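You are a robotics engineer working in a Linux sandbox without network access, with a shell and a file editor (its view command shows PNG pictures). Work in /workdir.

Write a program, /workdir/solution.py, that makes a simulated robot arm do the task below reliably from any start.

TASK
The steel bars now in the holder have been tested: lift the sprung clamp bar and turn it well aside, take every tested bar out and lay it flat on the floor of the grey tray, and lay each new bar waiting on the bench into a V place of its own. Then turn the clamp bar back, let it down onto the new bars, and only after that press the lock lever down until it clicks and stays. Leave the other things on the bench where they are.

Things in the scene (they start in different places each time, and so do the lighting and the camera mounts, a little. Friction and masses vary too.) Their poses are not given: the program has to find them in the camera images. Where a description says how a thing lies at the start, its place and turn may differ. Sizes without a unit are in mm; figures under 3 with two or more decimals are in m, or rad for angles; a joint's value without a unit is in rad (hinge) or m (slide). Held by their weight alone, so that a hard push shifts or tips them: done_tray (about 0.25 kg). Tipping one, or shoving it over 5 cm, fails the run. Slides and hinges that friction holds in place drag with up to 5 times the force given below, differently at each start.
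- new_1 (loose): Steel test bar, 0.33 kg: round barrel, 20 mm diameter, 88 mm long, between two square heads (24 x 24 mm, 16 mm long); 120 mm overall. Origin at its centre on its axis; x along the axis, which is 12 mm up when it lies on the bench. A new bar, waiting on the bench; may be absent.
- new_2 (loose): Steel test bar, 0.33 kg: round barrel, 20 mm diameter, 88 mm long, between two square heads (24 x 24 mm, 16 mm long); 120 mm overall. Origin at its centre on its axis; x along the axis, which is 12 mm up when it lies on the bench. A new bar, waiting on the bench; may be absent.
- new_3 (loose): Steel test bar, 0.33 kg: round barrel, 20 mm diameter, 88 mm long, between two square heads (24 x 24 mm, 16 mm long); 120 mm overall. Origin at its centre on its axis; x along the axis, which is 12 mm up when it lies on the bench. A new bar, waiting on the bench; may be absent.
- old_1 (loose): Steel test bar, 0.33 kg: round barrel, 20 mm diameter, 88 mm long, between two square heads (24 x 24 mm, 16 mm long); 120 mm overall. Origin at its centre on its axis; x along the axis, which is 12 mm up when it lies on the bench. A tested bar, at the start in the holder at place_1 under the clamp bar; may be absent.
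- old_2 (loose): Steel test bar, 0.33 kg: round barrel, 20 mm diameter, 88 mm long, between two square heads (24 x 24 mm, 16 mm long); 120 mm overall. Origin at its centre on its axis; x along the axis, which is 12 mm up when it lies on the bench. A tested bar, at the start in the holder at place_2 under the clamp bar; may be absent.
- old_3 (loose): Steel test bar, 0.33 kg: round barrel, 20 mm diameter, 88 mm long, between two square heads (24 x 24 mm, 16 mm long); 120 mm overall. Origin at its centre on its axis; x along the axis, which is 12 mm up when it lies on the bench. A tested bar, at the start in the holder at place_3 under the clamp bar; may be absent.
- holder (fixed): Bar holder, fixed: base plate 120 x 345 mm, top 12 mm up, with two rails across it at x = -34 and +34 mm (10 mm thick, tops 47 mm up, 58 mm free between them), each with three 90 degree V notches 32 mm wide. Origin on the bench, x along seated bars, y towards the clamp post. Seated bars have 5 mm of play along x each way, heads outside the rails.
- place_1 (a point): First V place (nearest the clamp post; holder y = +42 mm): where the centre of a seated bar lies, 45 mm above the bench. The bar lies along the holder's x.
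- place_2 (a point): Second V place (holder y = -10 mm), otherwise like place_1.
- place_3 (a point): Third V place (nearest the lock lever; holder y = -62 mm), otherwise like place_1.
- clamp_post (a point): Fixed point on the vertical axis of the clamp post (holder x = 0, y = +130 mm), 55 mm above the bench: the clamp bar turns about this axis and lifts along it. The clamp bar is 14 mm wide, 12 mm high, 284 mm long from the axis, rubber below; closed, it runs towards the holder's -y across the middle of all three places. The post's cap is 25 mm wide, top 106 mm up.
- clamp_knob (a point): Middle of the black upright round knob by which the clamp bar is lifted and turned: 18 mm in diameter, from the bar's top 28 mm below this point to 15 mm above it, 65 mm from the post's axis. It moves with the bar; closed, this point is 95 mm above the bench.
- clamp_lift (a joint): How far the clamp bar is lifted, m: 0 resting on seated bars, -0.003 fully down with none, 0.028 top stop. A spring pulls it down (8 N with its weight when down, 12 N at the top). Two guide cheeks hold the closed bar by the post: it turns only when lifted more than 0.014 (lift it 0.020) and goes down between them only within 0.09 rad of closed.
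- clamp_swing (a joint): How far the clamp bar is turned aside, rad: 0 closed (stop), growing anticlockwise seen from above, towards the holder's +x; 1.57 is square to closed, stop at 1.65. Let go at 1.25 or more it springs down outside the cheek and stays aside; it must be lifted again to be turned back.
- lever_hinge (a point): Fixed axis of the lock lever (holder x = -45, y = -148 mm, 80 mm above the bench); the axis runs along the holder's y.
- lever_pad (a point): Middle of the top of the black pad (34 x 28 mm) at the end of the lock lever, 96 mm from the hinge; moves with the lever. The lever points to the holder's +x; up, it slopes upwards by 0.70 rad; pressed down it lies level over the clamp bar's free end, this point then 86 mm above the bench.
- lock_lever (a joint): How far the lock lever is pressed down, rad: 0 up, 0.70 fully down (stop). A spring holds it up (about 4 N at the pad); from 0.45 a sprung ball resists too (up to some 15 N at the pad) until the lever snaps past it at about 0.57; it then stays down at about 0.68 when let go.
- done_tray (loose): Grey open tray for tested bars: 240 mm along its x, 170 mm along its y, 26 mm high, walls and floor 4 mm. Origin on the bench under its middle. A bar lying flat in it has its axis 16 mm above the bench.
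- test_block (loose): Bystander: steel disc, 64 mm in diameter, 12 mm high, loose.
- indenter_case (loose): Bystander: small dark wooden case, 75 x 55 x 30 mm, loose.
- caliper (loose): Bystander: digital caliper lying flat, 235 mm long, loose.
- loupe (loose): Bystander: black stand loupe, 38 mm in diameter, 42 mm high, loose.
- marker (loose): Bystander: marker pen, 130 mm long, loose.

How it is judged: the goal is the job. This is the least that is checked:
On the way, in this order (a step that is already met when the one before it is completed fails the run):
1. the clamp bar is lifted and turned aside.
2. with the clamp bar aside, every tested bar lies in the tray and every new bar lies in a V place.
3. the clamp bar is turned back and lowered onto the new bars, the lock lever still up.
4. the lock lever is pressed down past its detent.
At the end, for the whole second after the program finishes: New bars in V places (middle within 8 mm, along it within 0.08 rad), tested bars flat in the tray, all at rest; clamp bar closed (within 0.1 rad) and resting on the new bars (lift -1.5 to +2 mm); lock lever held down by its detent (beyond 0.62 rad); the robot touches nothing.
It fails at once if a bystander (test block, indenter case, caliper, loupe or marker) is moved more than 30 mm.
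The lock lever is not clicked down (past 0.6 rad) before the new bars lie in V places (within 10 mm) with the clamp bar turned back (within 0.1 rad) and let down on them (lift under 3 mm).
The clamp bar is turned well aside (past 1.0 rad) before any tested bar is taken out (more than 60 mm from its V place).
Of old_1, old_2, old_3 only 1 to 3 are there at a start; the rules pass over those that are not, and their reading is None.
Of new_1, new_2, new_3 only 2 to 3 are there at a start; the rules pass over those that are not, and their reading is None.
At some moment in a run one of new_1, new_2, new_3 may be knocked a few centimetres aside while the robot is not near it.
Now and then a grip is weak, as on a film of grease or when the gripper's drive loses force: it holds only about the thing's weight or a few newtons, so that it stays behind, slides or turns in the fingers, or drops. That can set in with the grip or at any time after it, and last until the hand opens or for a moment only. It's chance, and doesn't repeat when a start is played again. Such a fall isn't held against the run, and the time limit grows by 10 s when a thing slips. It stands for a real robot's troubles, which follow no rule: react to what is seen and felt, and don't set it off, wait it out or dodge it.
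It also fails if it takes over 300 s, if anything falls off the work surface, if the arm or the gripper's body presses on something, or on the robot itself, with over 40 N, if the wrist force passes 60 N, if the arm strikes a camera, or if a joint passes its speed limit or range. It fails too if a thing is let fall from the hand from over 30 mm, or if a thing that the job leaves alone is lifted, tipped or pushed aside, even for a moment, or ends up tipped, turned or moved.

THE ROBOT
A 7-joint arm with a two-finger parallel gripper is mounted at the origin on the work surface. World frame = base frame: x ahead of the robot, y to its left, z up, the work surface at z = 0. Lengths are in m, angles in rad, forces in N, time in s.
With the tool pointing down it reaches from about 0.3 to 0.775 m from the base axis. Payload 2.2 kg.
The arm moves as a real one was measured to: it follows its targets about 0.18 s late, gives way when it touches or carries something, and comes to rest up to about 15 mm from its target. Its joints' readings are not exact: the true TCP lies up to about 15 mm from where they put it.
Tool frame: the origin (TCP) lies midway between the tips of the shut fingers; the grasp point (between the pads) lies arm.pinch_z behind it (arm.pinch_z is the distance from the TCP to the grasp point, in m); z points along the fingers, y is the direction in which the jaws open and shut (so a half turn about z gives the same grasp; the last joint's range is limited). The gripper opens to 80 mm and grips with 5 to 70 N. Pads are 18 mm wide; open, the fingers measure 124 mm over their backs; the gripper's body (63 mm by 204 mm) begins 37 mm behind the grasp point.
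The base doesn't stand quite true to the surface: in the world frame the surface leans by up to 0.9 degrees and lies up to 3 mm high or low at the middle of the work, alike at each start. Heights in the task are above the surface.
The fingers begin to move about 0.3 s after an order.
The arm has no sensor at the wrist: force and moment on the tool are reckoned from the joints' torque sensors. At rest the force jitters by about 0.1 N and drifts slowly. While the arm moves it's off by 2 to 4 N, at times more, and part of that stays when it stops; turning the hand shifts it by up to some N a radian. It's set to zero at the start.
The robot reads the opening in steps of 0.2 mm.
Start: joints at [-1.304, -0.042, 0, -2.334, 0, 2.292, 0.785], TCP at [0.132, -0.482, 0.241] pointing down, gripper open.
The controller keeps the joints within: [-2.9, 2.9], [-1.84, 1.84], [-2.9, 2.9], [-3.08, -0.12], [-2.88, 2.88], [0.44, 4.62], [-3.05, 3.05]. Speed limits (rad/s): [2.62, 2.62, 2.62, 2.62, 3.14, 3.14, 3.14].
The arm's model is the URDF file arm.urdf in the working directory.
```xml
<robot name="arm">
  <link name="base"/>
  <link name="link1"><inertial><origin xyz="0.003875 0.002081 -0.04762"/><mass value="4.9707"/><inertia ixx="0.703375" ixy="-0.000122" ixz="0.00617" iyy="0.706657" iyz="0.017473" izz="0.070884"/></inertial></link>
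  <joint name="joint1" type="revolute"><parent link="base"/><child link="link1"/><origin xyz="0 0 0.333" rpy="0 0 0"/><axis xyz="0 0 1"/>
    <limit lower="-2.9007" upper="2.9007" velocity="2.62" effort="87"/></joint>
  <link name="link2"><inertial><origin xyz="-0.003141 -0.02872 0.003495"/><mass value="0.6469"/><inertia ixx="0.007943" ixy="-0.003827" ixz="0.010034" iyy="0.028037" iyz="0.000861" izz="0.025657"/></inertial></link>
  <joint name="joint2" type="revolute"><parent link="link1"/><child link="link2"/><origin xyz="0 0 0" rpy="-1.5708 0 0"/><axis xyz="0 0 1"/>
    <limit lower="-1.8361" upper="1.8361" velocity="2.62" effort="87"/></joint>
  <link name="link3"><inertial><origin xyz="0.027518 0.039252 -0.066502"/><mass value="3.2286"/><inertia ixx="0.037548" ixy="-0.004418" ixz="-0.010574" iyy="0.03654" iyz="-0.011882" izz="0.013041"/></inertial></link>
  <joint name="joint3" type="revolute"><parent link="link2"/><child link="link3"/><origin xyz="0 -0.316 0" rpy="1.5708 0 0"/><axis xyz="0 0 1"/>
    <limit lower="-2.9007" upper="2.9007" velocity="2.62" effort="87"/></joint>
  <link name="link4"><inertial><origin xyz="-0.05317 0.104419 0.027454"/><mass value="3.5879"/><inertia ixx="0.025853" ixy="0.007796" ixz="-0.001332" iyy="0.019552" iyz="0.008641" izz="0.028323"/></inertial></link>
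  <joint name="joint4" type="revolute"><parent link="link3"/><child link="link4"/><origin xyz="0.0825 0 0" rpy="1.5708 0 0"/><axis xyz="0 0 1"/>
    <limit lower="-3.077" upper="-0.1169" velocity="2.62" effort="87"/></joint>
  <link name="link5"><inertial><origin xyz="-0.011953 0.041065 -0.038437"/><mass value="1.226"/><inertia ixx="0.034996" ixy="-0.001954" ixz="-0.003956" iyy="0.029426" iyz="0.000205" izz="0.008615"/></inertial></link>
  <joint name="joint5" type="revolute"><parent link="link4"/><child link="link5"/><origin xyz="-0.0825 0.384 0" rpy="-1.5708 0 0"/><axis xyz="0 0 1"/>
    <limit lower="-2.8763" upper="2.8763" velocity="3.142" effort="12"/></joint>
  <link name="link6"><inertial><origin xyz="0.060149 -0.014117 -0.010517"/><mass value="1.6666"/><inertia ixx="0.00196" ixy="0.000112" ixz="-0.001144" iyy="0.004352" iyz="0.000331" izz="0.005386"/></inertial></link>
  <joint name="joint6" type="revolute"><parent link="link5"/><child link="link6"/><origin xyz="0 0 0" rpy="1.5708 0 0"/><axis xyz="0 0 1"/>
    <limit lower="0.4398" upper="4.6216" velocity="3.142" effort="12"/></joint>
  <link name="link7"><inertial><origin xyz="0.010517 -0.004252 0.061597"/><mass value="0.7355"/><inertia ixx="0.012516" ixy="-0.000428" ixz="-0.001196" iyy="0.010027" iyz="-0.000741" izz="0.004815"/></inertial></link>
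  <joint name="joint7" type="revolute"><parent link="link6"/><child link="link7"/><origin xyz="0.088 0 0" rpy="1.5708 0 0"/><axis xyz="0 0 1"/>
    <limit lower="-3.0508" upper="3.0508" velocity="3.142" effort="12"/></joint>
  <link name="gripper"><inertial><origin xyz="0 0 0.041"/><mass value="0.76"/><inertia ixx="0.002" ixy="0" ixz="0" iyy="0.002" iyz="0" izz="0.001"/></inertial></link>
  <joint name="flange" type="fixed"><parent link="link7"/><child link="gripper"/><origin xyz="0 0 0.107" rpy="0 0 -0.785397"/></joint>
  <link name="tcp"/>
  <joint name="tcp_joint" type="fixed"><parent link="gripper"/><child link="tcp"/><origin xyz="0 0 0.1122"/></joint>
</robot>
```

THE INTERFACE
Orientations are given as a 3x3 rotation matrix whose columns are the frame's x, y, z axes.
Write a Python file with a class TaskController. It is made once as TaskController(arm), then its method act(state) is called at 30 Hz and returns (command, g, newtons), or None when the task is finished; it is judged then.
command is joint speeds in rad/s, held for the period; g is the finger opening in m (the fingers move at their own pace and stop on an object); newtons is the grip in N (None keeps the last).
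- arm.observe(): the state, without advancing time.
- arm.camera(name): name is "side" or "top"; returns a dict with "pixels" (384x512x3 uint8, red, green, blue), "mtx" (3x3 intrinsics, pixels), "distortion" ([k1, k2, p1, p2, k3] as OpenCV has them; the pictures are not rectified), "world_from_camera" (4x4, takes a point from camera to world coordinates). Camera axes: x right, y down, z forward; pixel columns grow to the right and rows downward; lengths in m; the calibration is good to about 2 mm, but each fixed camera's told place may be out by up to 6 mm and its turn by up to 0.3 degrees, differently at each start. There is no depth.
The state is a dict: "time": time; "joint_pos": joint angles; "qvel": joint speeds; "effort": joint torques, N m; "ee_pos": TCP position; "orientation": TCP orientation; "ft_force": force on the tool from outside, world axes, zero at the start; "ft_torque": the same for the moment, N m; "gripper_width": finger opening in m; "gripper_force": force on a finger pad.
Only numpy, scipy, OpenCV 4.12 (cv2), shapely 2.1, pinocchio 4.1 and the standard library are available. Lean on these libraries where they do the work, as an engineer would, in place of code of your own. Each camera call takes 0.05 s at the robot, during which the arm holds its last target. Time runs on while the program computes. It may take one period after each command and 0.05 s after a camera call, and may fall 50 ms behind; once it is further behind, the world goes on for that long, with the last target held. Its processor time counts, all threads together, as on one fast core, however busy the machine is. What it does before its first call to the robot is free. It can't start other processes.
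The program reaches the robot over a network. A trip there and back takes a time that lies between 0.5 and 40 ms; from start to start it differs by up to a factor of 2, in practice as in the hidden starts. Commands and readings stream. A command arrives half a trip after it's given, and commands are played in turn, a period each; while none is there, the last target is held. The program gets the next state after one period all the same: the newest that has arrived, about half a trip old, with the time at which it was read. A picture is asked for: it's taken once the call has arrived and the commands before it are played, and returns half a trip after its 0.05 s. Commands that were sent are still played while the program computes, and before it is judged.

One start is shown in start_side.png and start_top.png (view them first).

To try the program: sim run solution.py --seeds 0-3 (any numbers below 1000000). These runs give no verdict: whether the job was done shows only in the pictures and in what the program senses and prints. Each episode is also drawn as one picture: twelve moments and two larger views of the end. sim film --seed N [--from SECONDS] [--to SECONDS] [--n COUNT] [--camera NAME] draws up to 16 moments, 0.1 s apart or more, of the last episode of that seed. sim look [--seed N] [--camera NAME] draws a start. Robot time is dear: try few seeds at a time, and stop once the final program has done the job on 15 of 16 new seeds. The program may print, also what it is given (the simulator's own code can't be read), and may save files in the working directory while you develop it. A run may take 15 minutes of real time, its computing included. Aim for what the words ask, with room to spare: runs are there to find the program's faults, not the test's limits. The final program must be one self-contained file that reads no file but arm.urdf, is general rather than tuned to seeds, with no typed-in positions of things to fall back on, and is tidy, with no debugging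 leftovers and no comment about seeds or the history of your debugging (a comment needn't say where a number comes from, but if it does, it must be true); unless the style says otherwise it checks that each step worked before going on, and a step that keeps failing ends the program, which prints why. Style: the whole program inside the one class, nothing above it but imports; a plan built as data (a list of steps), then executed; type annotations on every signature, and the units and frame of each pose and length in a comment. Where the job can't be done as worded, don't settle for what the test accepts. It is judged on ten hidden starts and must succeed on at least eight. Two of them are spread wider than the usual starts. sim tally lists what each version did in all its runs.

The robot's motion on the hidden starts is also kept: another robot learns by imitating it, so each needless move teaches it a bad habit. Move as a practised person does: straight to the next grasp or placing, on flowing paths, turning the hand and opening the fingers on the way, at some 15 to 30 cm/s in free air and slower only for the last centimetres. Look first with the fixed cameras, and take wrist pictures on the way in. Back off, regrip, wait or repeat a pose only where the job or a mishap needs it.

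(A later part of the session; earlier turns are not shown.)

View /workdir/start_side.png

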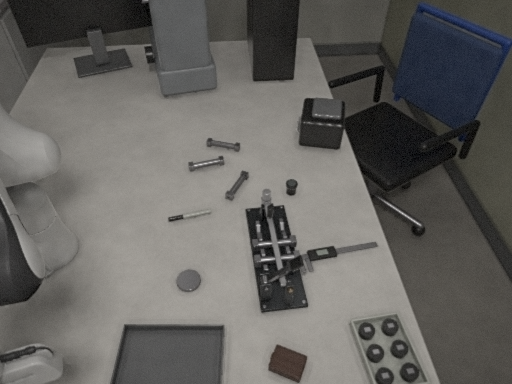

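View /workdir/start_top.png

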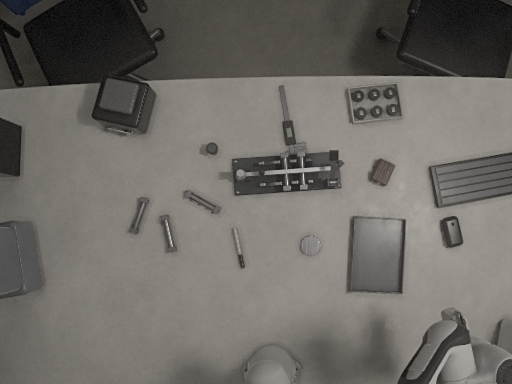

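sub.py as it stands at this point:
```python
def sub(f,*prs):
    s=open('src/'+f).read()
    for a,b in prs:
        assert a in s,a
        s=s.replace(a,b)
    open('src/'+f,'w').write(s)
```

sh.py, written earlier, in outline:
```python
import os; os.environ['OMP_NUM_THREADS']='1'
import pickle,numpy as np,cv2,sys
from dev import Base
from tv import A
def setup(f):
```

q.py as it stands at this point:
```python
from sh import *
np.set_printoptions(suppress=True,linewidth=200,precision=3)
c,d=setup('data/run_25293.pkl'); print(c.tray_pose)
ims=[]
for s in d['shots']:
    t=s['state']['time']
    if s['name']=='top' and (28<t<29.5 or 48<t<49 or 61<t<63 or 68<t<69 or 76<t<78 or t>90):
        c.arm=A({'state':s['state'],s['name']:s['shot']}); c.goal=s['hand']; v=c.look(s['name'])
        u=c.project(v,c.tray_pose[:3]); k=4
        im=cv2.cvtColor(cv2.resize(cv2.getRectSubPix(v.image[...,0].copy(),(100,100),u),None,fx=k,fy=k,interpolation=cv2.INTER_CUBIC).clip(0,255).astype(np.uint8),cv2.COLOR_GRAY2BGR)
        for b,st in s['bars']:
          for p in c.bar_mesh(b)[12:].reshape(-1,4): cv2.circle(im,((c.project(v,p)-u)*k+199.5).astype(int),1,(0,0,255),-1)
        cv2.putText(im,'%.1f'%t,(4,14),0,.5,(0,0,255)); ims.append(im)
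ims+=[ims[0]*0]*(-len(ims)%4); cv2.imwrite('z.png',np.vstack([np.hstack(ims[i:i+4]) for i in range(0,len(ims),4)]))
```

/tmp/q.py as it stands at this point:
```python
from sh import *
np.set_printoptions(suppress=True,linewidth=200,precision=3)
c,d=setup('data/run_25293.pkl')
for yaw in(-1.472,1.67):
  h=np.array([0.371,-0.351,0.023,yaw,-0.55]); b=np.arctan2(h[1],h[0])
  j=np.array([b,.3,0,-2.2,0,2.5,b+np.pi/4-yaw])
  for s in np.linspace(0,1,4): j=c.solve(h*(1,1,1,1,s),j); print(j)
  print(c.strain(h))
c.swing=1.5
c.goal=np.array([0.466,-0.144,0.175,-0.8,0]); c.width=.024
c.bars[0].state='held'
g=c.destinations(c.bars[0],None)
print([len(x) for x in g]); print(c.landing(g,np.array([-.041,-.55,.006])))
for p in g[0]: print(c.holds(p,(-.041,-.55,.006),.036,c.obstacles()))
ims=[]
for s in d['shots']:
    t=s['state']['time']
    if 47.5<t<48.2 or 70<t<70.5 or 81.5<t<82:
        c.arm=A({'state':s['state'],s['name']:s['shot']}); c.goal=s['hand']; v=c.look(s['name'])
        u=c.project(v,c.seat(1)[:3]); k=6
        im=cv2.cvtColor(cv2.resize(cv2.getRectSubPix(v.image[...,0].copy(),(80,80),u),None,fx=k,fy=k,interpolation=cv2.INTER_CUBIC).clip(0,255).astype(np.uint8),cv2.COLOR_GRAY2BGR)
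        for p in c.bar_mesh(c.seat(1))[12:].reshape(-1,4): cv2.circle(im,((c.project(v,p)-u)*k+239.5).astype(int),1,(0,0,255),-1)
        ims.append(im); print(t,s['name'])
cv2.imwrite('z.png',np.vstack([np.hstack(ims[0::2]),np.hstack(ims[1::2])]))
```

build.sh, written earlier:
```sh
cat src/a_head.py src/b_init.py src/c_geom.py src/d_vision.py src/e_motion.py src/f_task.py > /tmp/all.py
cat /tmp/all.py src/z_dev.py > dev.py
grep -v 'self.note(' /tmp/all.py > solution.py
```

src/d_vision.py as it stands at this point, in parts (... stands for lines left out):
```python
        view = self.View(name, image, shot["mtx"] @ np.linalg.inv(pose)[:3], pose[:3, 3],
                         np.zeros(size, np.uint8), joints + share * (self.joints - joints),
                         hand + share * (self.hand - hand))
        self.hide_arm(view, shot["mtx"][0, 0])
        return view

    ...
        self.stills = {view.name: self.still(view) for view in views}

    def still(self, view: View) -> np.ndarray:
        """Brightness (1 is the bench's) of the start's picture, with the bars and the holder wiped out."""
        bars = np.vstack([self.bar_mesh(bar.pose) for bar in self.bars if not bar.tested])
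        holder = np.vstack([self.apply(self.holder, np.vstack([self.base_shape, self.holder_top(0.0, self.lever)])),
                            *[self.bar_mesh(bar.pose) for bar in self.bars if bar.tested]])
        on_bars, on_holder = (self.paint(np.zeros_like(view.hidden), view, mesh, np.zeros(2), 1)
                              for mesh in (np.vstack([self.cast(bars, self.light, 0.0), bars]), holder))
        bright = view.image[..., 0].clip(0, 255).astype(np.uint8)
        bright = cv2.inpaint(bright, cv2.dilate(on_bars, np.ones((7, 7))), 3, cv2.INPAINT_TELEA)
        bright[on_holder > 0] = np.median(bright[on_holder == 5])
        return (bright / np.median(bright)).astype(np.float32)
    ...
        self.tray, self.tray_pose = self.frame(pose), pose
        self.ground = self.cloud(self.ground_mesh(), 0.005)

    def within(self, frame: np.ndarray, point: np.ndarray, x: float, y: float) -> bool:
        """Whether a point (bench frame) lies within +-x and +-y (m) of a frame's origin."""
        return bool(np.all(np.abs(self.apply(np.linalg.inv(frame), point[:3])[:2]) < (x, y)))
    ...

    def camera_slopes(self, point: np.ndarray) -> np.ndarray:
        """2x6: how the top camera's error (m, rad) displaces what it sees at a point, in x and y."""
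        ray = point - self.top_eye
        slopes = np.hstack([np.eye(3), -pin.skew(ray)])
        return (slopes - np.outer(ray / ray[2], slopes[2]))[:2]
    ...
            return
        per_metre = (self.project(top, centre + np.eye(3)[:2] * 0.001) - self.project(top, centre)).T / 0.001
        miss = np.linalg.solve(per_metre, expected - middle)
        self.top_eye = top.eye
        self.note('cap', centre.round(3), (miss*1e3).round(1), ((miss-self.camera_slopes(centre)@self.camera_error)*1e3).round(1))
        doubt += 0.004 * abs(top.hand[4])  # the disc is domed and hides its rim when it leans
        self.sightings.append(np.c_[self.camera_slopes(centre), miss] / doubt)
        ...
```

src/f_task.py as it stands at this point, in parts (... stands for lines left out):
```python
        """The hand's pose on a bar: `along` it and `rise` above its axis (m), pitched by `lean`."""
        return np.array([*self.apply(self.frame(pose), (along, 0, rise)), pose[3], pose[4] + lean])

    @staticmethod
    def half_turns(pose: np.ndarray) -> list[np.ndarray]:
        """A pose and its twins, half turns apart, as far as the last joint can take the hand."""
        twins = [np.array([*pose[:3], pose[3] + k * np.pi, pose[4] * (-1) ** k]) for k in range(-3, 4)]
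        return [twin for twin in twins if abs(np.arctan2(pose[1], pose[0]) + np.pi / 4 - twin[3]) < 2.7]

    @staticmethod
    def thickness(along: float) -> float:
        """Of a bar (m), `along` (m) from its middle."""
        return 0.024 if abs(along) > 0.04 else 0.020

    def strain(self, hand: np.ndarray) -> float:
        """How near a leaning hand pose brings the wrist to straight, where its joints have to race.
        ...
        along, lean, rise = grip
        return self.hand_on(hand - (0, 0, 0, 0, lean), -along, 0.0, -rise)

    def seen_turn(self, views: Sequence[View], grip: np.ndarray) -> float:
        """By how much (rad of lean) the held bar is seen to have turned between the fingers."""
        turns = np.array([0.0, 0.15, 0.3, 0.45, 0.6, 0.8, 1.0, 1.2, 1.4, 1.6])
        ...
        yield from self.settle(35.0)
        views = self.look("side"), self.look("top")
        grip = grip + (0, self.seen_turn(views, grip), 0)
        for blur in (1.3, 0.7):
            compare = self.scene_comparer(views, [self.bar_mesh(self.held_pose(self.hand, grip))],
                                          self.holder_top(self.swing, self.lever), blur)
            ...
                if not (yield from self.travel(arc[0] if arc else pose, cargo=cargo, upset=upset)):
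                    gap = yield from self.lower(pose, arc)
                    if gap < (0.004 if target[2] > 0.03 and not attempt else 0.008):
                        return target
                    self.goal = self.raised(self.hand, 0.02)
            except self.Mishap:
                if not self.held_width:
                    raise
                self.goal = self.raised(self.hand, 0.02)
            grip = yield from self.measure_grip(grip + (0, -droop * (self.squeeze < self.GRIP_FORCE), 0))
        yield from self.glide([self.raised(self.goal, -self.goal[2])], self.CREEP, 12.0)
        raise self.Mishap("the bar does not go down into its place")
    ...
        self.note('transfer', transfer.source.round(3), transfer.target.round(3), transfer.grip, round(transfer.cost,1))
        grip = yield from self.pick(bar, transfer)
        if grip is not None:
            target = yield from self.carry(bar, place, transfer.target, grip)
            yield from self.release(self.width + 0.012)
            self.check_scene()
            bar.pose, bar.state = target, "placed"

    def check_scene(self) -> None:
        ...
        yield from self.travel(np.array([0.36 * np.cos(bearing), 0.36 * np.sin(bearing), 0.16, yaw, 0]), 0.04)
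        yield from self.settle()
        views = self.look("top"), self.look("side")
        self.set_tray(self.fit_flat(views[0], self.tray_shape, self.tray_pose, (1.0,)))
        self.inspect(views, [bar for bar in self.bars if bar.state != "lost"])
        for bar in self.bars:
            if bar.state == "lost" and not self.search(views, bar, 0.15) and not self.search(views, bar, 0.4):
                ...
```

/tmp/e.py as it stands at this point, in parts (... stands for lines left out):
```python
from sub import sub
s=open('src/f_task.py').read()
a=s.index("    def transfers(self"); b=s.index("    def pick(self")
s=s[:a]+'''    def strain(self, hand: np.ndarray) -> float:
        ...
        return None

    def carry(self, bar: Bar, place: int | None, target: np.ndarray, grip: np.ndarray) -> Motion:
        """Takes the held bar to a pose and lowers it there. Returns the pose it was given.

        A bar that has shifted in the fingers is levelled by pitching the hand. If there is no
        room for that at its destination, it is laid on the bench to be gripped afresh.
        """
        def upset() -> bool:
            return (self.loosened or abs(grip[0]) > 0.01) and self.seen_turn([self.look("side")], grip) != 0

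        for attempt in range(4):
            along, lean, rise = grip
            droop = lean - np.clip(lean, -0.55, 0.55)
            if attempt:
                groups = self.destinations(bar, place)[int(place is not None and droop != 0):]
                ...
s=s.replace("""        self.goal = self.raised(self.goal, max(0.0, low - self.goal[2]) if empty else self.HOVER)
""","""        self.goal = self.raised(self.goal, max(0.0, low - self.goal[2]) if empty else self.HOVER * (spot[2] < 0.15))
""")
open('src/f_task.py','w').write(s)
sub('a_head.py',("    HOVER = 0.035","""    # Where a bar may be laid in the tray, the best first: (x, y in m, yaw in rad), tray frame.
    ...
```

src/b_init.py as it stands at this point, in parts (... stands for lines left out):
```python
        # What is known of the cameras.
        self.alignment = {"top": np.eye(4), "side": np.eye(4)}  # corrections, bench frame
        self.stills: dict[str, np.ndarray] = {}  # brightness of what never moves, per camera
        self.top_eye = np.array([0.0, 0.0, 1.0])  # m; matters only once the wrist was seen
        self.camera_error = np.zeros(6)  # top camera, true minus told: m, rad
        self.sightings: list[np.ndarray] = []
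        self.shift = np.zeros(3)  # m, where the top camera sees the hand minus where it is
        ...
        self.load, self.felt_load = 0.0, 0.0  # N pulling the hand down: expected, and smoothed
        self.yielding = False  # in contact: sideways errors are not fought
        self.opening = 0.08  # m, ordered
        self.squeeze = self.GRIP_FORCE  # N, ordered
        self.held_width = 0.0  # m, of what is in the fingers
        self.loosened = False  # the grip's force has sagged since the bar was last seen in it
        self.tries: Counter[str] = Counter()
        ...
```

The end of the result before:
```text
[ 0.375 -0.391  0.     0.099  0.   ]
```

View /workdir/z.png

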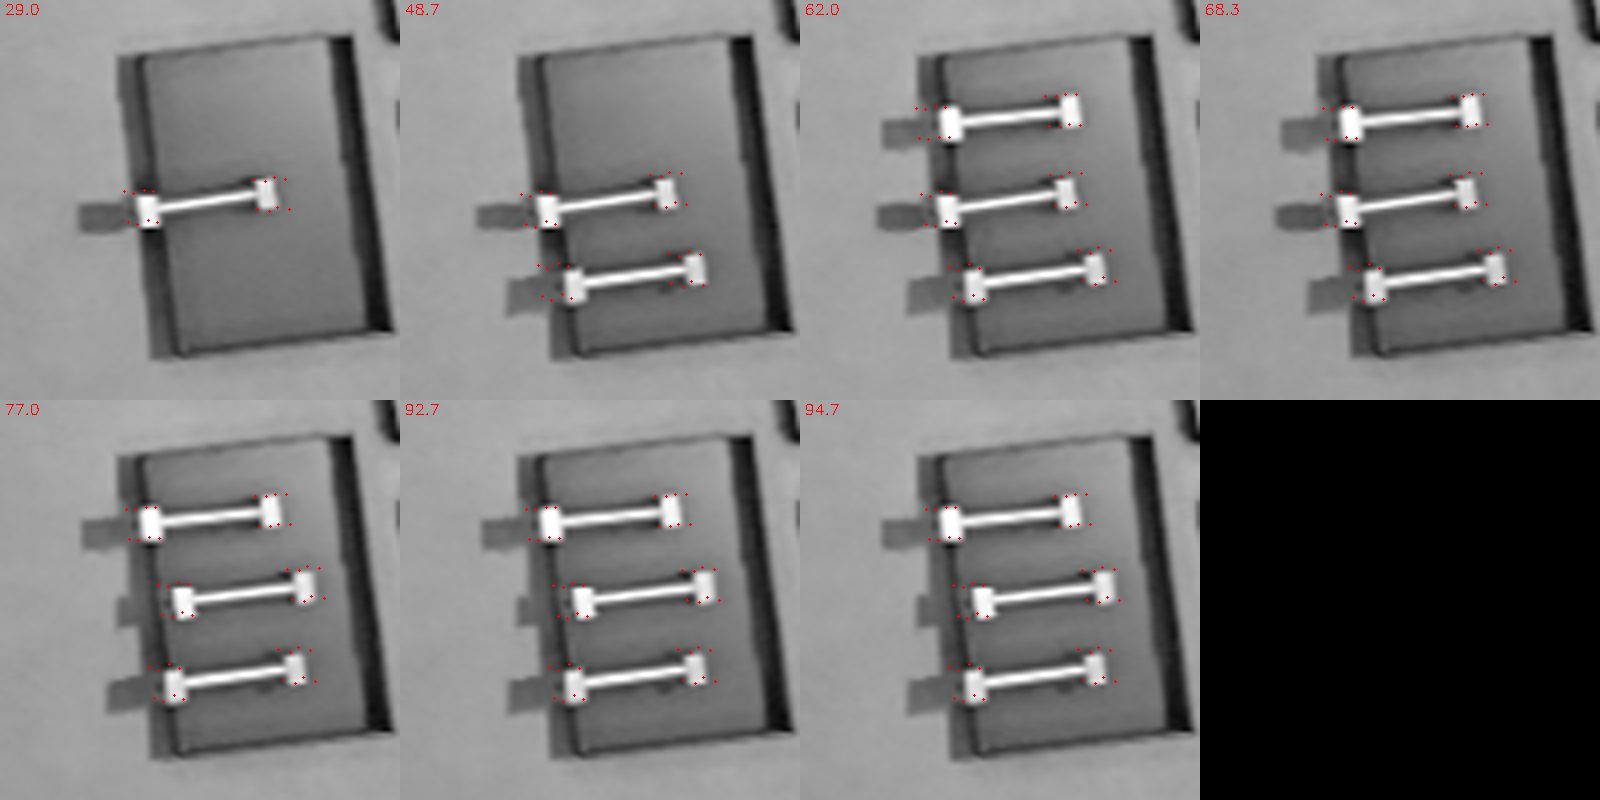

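```bash
cd /workdir && cp data/run_25293.pkl data/traymoved.pkl && cat > e.py <<'E'
from sub import sub
sub('d_vision.py',
('''        """Brightness (1 is the bench's) of the start's picture, with the bars and the holder wiped out."""
        bars = np.vstack([self.bar_mesh(bar.pose) for bar in self.bars if not bar.tested])
''','''        """Brightness (1 is the bench's) of the start's picture, with the job's things wiped out."""
        loose = np.vstack([self.apply(self.tray, self.tray_shape),
                           *[self.bar_mesh(bar.pose) for bar in self.bars if not bar.tested]])
'''),
("on_bars, on_holder = (","on_loose, on_holder = ("),
("np.vstack([self.cast(bars, self.light, 0.0), bars]), holder))","np.vstack([self.cast(loose, self.light, 0.0), loose]), holder))"),
("cv2.dilate(on_bars, np","cv2.dilate(on_loose, np"),
('''    def within(self''','''    def follow_tray(self, top: View) -> None:
        """Sees whether the tray has been shoved; if so, the bars in it have to be found again."""
        poses = [self.tray_pose + (x, y, 0, 0, 0) for x, y in product(np.linspace(-0.04, 0.04, 5), repeat=2)]
        meshes = [self.apply(self.frame(pose), self.tray_shape) for pose in poses]
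        compare = self.comparer(top, np.vstack(meshes), meshes[0][:0], meshes[0][:0], 2.5)
        pose = poses[np.argmin([self.badness(compare(mesh)) for mesh in meshes])]
        pose = self.fit_flat(top, self.tray_shape, pose, (2.5, 1.5, 1.0))
        self.note('tray', ((pose-self.tray_pose)*1e3).round(1))
        if np.linalg.norm((pose - self.tray_pose) * (1, 1, 0, 0.1, 0)) > 0.006:
            for bar in self.bars:
                if bar.tested and bar.state != "held" and self.is_done(bar):
                    bar.state = "lost"
            self.set_tray(pose)

    def within(self'''))
sub('f_task.py',
("        self.set_tray(self.fit_flat(views[0], self.tray_shape, self.tray_pose, (1.0,)))\n","        self.follow_tray(views[0])\n"))
E
python e.py; sh build.sh; cat > q.py <<'E'
from sh import *
import time,glob
np.set_printoptions(suppress=True,linewidth=200,precision=3)
for f in ['data/traymoved.pkl']+sorted(glob.glob('data/run_*.pkl'))[:7]:
  t=time.process_time(); c,d=setup(f); p0=c.tray_pose.copy(); print(f,p0,round(time.process_time()-t,2)); out=[]
  for s in d['shots'][2:]:
    if s['name']!='top': continue
    try: v=view(c,s)
    except KeyError: break
    c.set_tray(p0); t=time.process_time(); r=[]; c.note=lambda *a:r.append(a[1]); c.follow_tray(v); t=time.process_time()-t
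    m=c.paint(np.zeros_like(v.hidden),v,c.apply(c.tray,c.tray_shape),np.zeros(2),1)>0
    out.append('%d%%:%d,%d,%d'%(100*v.hidden[m].mean(),*r[0][[0,1,3]]))
  print(' ',' '.join(out),round(t,2))
E
python q.py
```

```text
data/traymoved.pkl [ 0.375 -0.391  0.     0.099  0.   ] 3.12
  0%:0,0,0 0%:0,0,-1 0%:0,0,0 0%:0,0,0 0%:0,0,0 9%:0,0,-10 86%:-3,-1,21 35%:7,-37,11 0%:8,-41,8 60%:4,-43,28 60%:4,-43,29 60%:4,-43,30 60%:3,-43,27 0%:8,-41,12 0%:8,-41,10 61%:9,-21,3 0%:8,-41,17 0%:8,-41,14 84%:5,-43,23 88%:3,-48,45 0%:8,-41,15 0%:8,-41,15 0%:8,-41,15 0%:8,-41,12 0%:8,-41,14 0%:8,-41,14 0%:8,-41,15 0.16
data/run_14991.pkl [ 0.402 -0.417  0.     0.07   0.   ] 2.02
  0%:2,0,3 0%:2,0,3 0%:2,0,3 81%:1,-1,3 80%:2,0,4 1%:3,0,7 0%:2,0,2 17%:3,0,0 24%:1,-1,2 0%:3,0,6 0%:2,0,5 0%:3,0,6 0%:2,0,5 0%:3,0,6 0%:3,0,5 0%:3,1,0 0%:3,0,7 0.21
data/run_25293.pkl [ 0.375 -0.391  0.     0.099  0.   ] 2.36
  0%:0,0,0 0%:0,0,-1 0%:0,0,0 0%:0,0,0 0%:0,0,0 9%:0,0,-10 86%:-3,-1,21 35%:7,-37,11 0%:8,-41,8 60%:4,-43,28 60%:4,-43,29 60%:4,-43,30 60%:3,-43,27 0%:8,-41,12 0%:8,-41,10 61%:9,-21,3 0%:8,-41,17 0%:8,-41,14 84%:5,-43,23 88%:3,-48,45 0%:8,-41,15 0%:8,-41,15 0%:8,-41,15 0%:8,-41,12 0%:8,-41,14 0%:8,-41,14 0%:8,-41,15 0.18
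data/run_43324.pkl [ 0.462 -0.398  0.     0.01   0.   ] 1.83
  0%:0,0,3 0%:-1,0,7 0%:-1,0,6 80%:-2,0,-2 0%:-1,0,3 0%:0,0,0 0%:-1,0,3 0%:-2,0,5 0%:0,0,1 0%:-1,0,1 0%:-1,0,0 0%:0,0,0 0%:-2,0,7 0%:-1,0,0 0%:0,0,3 0%:-1,0,3 0%:-1,1,9 0%:-1,0,1 0.15
```

```bash
cd /workdir && cat > e.py <<'E'
from sub import sub
s=open('src/f_task.py').read()
a=s.index("    def seen_turn(self"); b=s.index("        for blur in (1.3, 0.7):")
s=s[:a]+'''    def seen_turn(self, views: Sequence[View], grip: np.ndarray, either_way: bool = False) -> float:
        """By how much (rad of lean) the held bar is seen to have turned between the fingers.

        Held off its middle it is taken to turn only as its weight pulls, unless `either_way`.
        """
        pull = np.sign(grip[0]) if abs(grip[0]) > 0.01 else 0.0
        turns = 0.16 * np.arange(-12, 13)
        turns = turns[(np.abs(grip[1] + turns - 0.7 * pull) < 1.2) & (either_way | (turns * pull >= 0))
                      | (turns == 0)]
        meshes = [self.bar_mesh(self.held_pose(views[0].hand, grip + (0, turn, 0)), views[0].eye) for turn in turns]
        badness = self.likeliest(views, meshes, self.holder_top(self.swing, self.lever))
        self.loosened = False
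        self.note('turn', len(views), grip.round(3), (badness-badness[turns==0]).round())
        return float(turns[np.argmin(badness - 60 * (turns == 0))])

    def show_bar(self, along: float) -> Motion:
        """Raises a bar held `along` (m) off its middle and points it aslant at the side camera."""
        points = np.vstack([self.obstacles(), self.clutter, self.hand[:3] * (1, 1, 0)])
        below = points[np.linalg.norm(points[:, :2] - self.hand[:2], axis=1) < 0.14, 2].max()
        lifted = self.raised(self.goal, max(0.0, below + 0.14 - self.goal[2]))
        x, y = (self.hand[:2] - self.eyes["side"][:2]) * np.sign(along)
        yaws = np.arctan2(y, x) + np.add.outer((-0.9, 0.9), (-2 * np.pi, 0, 2 * np.pi)).ravel()
        poses = [np.array([*lifted[:3], yaw, 0]) for yaw in yaws[np.argsort(np.abs(yaws - self.goal[3]))]]
        self.yielding = False
        yield from self.glide([lifted, next(filter(self.can_turn_to, poses))], 0.7 * self.FAST, 35.0)

    def measure_grip(self, grip: np.ndarray) -> Motion:
        """Stops, and sees how the bar now lies in the fingers."""
        def misfit(trial: np.ndarray) -> np.ndarray:
            return compare(self.bar_mesh(self.held_pose(self.hand, trial), views[0].eye))

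        if abs(grip[0]) > 0.01:
            yield from self.show_bar(grip[0])
        yield from self.settle(35.0)
        views = self.look("side"), self.look("top")
        if self.within(self.tray, self.hand, 0.12, 0.12):
            self.follow_tray(views[1])
        grip = grip + (0, self.seen_turn(views, grip, True), 0)
'''+s[b:]
open('src/f_task.py','w').write(s)
sub('f_task.py',
('''    @staticmethod
    def half_turns(pose: np.ndarray)''','''    @staticmethod
    def can_turn_to(pose: np.ndarray) -> bool:
        """Whether the last joint can give the hand a pose's yaw."""
        return abs(np.arctan2(pose[1], pose[0]) + np.pi / 4 - pose[3]) < 2.7

    def half_turns(self, pose: np.ndarray)'''),
("return [twin for twin in twins if abs(np.arctan2(pose[1], pose[0]) + np.pi / 4 - twin[3]) < 2.7]","return list(filter(self.can_turn_to, twins))"),
('''        """Takes the held bar to a pose and lowers it there. Returns the pose it was given.
''','''        """Takes the held bar to a pose and lowers it there.

        Returns the pose it was given, and whether it was simply set down, without any dragging.
'''),
('''        for attempt in range(4):
            along, lean, rise = grip
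''','''        clean = True
        for attempt in range(4):
            along, lean, rise = grip
'''),
('''                        return target
                    self.goal = self.raised(self.hand, 0.02)
''','''                        return target, clean and not droop
                    self.goal, clean = self.raised(self.hand, 0.02), False
'''),
('''                    raise
                self.goal = self.raised(self.hand, 0.02)
''','''                    raise
                self.goal, clean = self.raised(self.hand, 0.02), False
'''),
("grip = yield from self.measure_grip(grip + (0, -droop * (self.squeeze < self.GRIP_FORCE), 0))","self.squeeze = self.GRIP_FORCE\n            grip = yield from self.measure_grip(grip)"),
("target = yield from self.carry(","target, clean = yield from self.carry("),
('''bar.pose, bar.state = target, "placed"''','''bar.pose, bar.state = target, "placed" if clean else "lost"'''),
)
sub('b_init.py',('''        self.top_eye = np.array([0.0, 0.0, 1.0])  # m; matters only once the wrist was seen
''','''        self.eyes: dict[str, np.ndarray] = {}  # the cameras' places, bench frame
'''))
sub('d_vision.py',("        self.top_eye = top.eye\n",""),("point - self.top_eye",'point - self.eyes["top"]'),
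('''        self.hide_arm(view, shot''','''        self.eyes[name] = view.eye
        self.hide_arm(view, shot'''))
E
python e.py; sh build.sh; echo "{2:(.7,'weak',.5),3:(.5,'weak',.35),4:(1.3,'weak',.5),6:(.8,'weak',.4),7:(1.2,'weak',.6)}" > inject.txt; sim run dev.py --seeds 12-13 | cut -c1-190
```

```text
seed 12: ran (100.62 s, 6.38 s of it while the program computed)
  peaks (forces smoothed over 0.04 s; joint_speed as a share of its limit): {'wrist_N': 24.41, 'joint_speed': 0.72}
  printed:
    4.6 cap [0.621 0.065 0.41 ] [ 0.5 -3.1] [ 0.5 -3.1]
    8.6 down 1.484 [-2.7 -1.   0.3 -3.7  5.1] [-6.7 -2.3  0.8]
    8.8 transfer [0.616 0.043 0.045] [ 0.375 -0.391  0.016] (-0.055, 0.0, 0.002) 5.0
    INJECT weak 11.9 [ 0.555  0.035  0.125 -0.175  0.002]
    11.96 WEAK 5
    12.46 weak ends 67
    12.6 turn 1 [-0.054 -0.     0.002] [-462. -474. -524. -695. -766. -711. -578. -537. -444. -134.   26.    0.]
    13.9 turn 2 [-0.054 -0.     0.002] [-189. -227. -264. -402. -574. -693. -698. -557. -333. -157.   -9.    0.  -68.  -86. -102.]
    13.9 measured [-0.039 -0.721  0.008]
    15.1 turn 1 [-0.039 -0.721  0.008] [  99.   99.   84.   56.   26. -110.  -97.    0.]
    16.6 tray [-2.1 -2.2  0.  11.7  0. ]
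    16.6 measured [-0.023 -0.583  0.004]
    19.7 lower False [-0.6 -1.   2.8 -2.   1.6] [-1.4  2.3  5.4] -2.8
    20.0 cap rejected (19.025089263916016, 22.119422912597656) (9.945322036743164, 27.274709701538086)
    20.1 inspect 2 False seen [0.45  0.448 0.012 0.884 0.   ] [ 10.7   4.1   0.  -59.    0. ] 0.08
    20.1 search [0.519 0.455 0.012 1.309 0.   ] [0.521 0.454 0.012 0.876 0.   ] 0.74
    23.4 tray [ -0.9  20.9   0.  -16.8   0. ]
    23.4 inspect 2 True seen [ 0.601 -0.06   0.045 -0.131  0.   ] [-2.6  0.   0.9  0.  12.5] 0.48
    23.4 search [ 0.375 -0.36   0.012  1.702  0.   ] [ 0.37  -0.355  0.016  1.706  0.   ] 0.77
    23.4 transfer [ 0.612 -0.009  0.045] [ 0.312 -0.376  0.016] (0.0, 0.0, 0.002) 2.3
    INJECT weak 27.3 [ 0.611 -0.01   0.078  3.007 -0.003]
    27.36 WEAK 5
    27.73 weak ends 70
    30.7 cap [ 0.312 -0.38   0.303] [ 0.3 -5.7] [ 0.  -2.2]
    30.7 transfer [ 0.601 -0.06   0.045] [ 0.436 -0.365  0.016] (-0.056, -0.25, 0.002) 6.6
    INJECT weak 36.1 [ 0.643 -0.15   0.215  2.732 -0.247]
    36.13 WEAK 5
    36.4 turn 1 [-0.055 -0.252  0.002] [-478. -468. -465. -465. -478. -414. -323. -252. -177.  -80.    0.]
    36.66 weak ends 70
    37.89 WEAK 32
    38.06 weak ends 70
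    40.1 turn 2 [-0.055 -0.252  0.002] [-1620. -2248. -1714. -1557. -1442. -1330. -1122.  -646.  -246.   -71.     0.   -48.  -147.  -286.  -502.]
    40.1 measured [-0.059 -1.715  0.001]
    45.8 lower False [ 1.5 -0.1  5.5 -2.6 -1.3] [-0.5  1.3 10.1] -2.1
    46.1 cap rejected (15.493836402893066, 23.004894256591797) (9.621649742126465, 26.912500381469727)
    49.7 tray [-0.1 -0.1  0.  -0.1  0. ]
    49.7 search [ 0.437 -0.364  0.012  1.702  0.   ] [ 0.437 -0.362  0.016  1.661  0.   ] 0.73
    49.7 transfer [0.614 0.255 0.012] [ 0.61  -0.008  0.045] (0.0, 0.0, 0.002) 1.3
    53.18 WEAK 29
    At 53.5 s, trying to seat a new bar: it slipped out of the fingers.
    53.48 weak ends 0
    54.2 stayed 0.4756756783147784 [-0.2  0.5  0.   4.7  0. ]
    57.7 tray [-0.2 -0.2  0.   5.6  0. ]
    57.7 search [0.624 0.261 0.012 2.487 0.   ] [0.616 0.256 0.012 2.371 0.   ] 0.54
    57.7 transfer [0.616 0.256 0.012] [ 0.61  -0.008  0.045] (0.0, 0.0, 0.002) 0.9
    INJECT weak 63.4 [ 0.615  0.231  0.114  2.439 -0.   ]
    63.48 WEAK 5
    63.88 weak ends 70
    65.8 transfer [0.417 0.24  0.012] [ 0.603 -0.06   0.045] (-0.056, -0.25, 0.002) 4.8
    68.4 inspect 2 False placed [ 0.61  -0.008  0.045  3.01  -0.   ] [-2.7  0.  -0.6  0.  10.3] 0.59
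    INJECT weak 69.9 [ 0.556  0.091  0.124  2.679 -0.246]
    69.91 WEAK 5
    At 70.5 s, trying to seat a new bar: it slipped out of the fingers.
    70.54 weak ends 0
    74.9 tray [-0.  -0.2  0.   1.8  0. ]
    74.9 inspect 2 False seen [ 0.607 -0.008  0.044  3.01   0.01 ] [-0.5  0.  -0.3  0.  -4.3] 0.26
    74.9 search [ 0.59  -0.071  0.012  1.44   0.   ] [ 0.584 -0.066  0.046  1.604 -0.385] 0.62
    74.9 transfer [ 0.584 -0.066  0.046] [ 0.603 -0.06   0.045] (0.056, 0.25, 0.002) 7.7
    82.5 transfer [0.521 0.454 0.012] [0.617 0.043 0.045] (-0.055, 0.0, 0.002) 4.7
    85.3 inspect 1 False seen [0.521 0.454 0.012 0.876 0.   ] [0. 0. 0. 0. 0.] nan
    Done: the new bars are clamped and locked, the tested ones lie in the tray.
    run_25293
seed 13: ran (120.72 s, 5.65 s of it while the program computed)
  peaks (forces smoothed over 0.04 s; joint_speed as a share of its limit): {'wrist_N': 26.66, 'joint_speed': 0.54}
  printed:
    4.6 cap [ 0.582 -0.009  0.411] [-3.2 -3.5] [-3.2 -3.5]
    8.8 transfer [ 0.581 -0.032  0.045] [ 0.392 -0.428  0.016] (-0.055, 0.0, 0.002) 4.0
    INJECT weak 11.9 [ 0.518 -0.062  0.113  0.117 -0.   ]
    11.93 WEAK 5
    12.43 weak ends 70
    15.5 lower False [-1.5 -0.2  2.4 -3.8  0. ] [3.1 0.4 5.3] -0.6
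    15.9 transfer [0.511 0.398 0.012] [ 0.581 -0.084  0.045] (0.0, 0.0, 0.002) 1.5
    21.1 inspect 2 True placed [ 0.392 -0.428  0.016  1.566  0.   ] [ 0.1 -0.   0.   0.2  0. ] 0.19
    21.1 search [ 0.398 -0.439  0.012  1.44   0.   ] [ 0.403 -0.448  0.016  1.464  0.   ] 0.27
    21.1 search [ 0.336 -0.391  0.012  0.393  0.   ] [ 0.321 -0.397  0.027 -0.007  0.189] 0.24
    INJECT weak 22.3 [ 0.51   0.398  0.046  2.52  -0.002]
    22.31 WEAK 5
    22.68 weak ends 70
    27.6 tray [-16.9 -50.3   0.   -1.8   0. ]
    27.6 search [ 0.316 -0.392  0.012  3.011  0.   ] [ 0.33  -0.396  0.038  3.154 -0.008] 0.23
    27.6 search [ 0.449 -0.391  0.012  0.131  0.   ] [ 0.442 -0.377  0.012  0.048  0.   ] 0.35
    27.6 search [ 0.39  -0.429  0.012  1.571  0.   ] [ 0.392 -0.421  0.03   1.582 -0.248] 0.4
    27.6 search [ 0.496 -0.463  0.012  1.833  0.   ] [ 0.515 -0.465  0.012  1.519  0.   ] 0.34
    27.6 search [ 0.417 -0.474  0.012  1.571  0.   ] [ 0.408 -0.464  0.016  1.409  0.   ] 0.25
    27.6 search [ 0.288 -0.474  0.012  1.571  0.   ] [ 0.289 -0.478  0.016  1.63   0.   ] 0.51
    27.6 search [ 0.36  -0.473  0.012  1.702  0.   ] [ 0.364 -0.469  0.016  1.737  0.   ] 0.26
    27.6 transfer [0.312 0.373 0.012] [ 0.581 -0.032  0.045] (0.055, 0.0, 0.002) 4.3
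    INJECT weak 32.5 [0.353 0.259 0.137 2.753 0.001]
    32.53 WEAK 5
    33.1 turn 1 [ 0.054 -0.     0.001] [   0.    1.    2.    2.    0.   -2.   -5.   -8.   -8.  -10. -122. -209.]
    33.03 weak ends 70
    34.2 turn 2 [ 0.054 -0.     0.001] [ -21.   -6.    0.    0.    0.   -4.  -29.  -19.  -23.  -23.  -46.  -46.  -68. -207. -391.]
    34.2 measured [ 0.054  1.795 -0.003]
    39.2 lower False [ 1.8  1.6  9.3 -5.3  2.9] [ 0.5  1.1 10. ] -2.8
    39.24 WEAK 15
    39.27 weak ends 70
    41.1 turn 2 [ 0.054  1.795 -0.003] [ -260.  -370.  -546.  -907. -1452. -1513. -1231.  -621.  -235.  -100.   -19.    10.     0.]
    41.1 measured [0.062 0.628 0.001]
    44.2 lower False [ 1.7  1.1  5.4 -2.7  4.7] [1.1 1.3 8.1] -3.0
    48.0 tray [0. 0. 0. 0. 0.]
    48.0 search [0.506 0.388 0.012 2.487 0.   ] [0.514 0.398 0.012 2.519 0.   ] 0.71
    48.0 transfer [0.514 0.398 0.012] [ 0.581 -0.032  0.045] (0.055, 0.0, 0.002) 4.0
    56.0 inspect 2 False seen [0.614 0.384 0.012 2.265 0.   ] [ -0.2   9.7   0.  -11.2   0. ] 0.03
    56.0 search [0.628 0.446 0.012 2.225 0.   ] [0.627 0.443 0.012 2.271 0.   ] 0.73
    56.0 transfer [0.627 0.443 0.012] [ 0.582 -0.136  0.045] (0.056, 0.25, 0.002) 8.7
    INJECT weak 60.9 [0.586 0.461 0.103 2.139 0.251]
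    60.88 WEAK 5
    61.28 weak ends 70
    65.0 lower True [-0.8  0.2 31.4  1.3  2.1] [ 1.6 -0.8  0.9] -0.3
    65.02 WEAK 15
    65.05 weak ends 70
    67.1 turn 2 [0.057 0.247 0.001] [-212.   36.  -67. -137.    0.   16. -170. -200. -154.   -4.   24. -215. -399. -452. -433.]
    67.1 measured [0.052 1.662 0.002]
    73.1 lower False [ 1.6  2.1  5.3 -3.6 -0.2] [ 1.  -2.2 10. ] -1.9
    77.0 tray [-0.1  0.3  0.  -0.9  0. ]
    77.0 inspect 2 True seen [ 0.289 -0.478  0.016  1.639  0.   ] [ -1.1   3.1   0.  -43.9   0. ] 0.44
    77.0 search [0.609 0.336 0.012 2.487 0.   ] [0.606 0.333 0.012 2.512 0.   ] 0.67
    77.0 transfer [0.606 0.333 0.012] [ 0.582 -0.136  0.045] (0.056, 0.25, 0.002) 4.5
    INJECT weak 82.4 [ 0.669  0.175  0.154 -0.462  0.247]
    82.45 WEAK 5
    82.6 turn 1 [0.056 0.247 0.   ] [   0. -349. -706. -578.  -93.   47.   39.   42.   45.   77.  112.]
    83.05 weak ends 70
    84.2 turn 2 [0.056 0.247 0.   ] [ -19.  -13.  -10.   -9.    0.   23.   69.  132.  205.  278.  315.  253.   49. -348. -324.]
    84.2 measured [0.064 1.724 0.004]
    93.2 tray [-0.3 -0.8  0.   8.3  0. ]
    93.2 search [0.506 0.388 0.012 2.487 0.   ] [0.513 0.398 0.012 2.514 0.   ] 0.7
    93.2 transfer [0.513 0.398 0.012] [ 0.582 -0.136  0.045] (0.056, 0.25, 0.002) 4.5
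    97.78 WEAK 51
    98.01 weak ends 70
    At 104.1 s, trying to close the clamp bar: the fingers came down on something.
    105.5 clamp seen 1.06
    107.7 knob [ 3.6  7.8  0.7  9.2 -6.5] 0.016798999999999998 [4.3 3.6 0. ]
    At 108.4 s, trying to close the clamp bar: the hand met something.
    110.6 clamp seen 1.24
    Done: the new bars are clamped and locked, the tested ones lie in the tray.
    run_44017
seed 12 drawn, picture: /workdir/pics/film_55_12.png
seed 13 drawn, picture: /workdir/pics/film_55_13.png
2 run
```

View /workdir/pics/film_55_13.png

```bash
cd /workdir && cp data/run_44017.pkl data/r13.pkl; cp data/run_25293.pkl data/r12.pkl; python sh.py data/r13.pkl 11.9 16 && cp z.png z1.png && python sh.py data/r13.pkl 32.5 34.5 && cp z.png z2.png && python sh.py data/r13.pkl 60.5 67.5 && cp z.png z3.png && python sh.py data/r12.pkl 12 17 && python -c "
import cv2,numpy as np
cv2.imwrite('z.png',np.vstack([cv2.imread(f)[:390] for f in('z1.png','z2.png','z3.png','z.png')]))"
```

View /workdir/z.png

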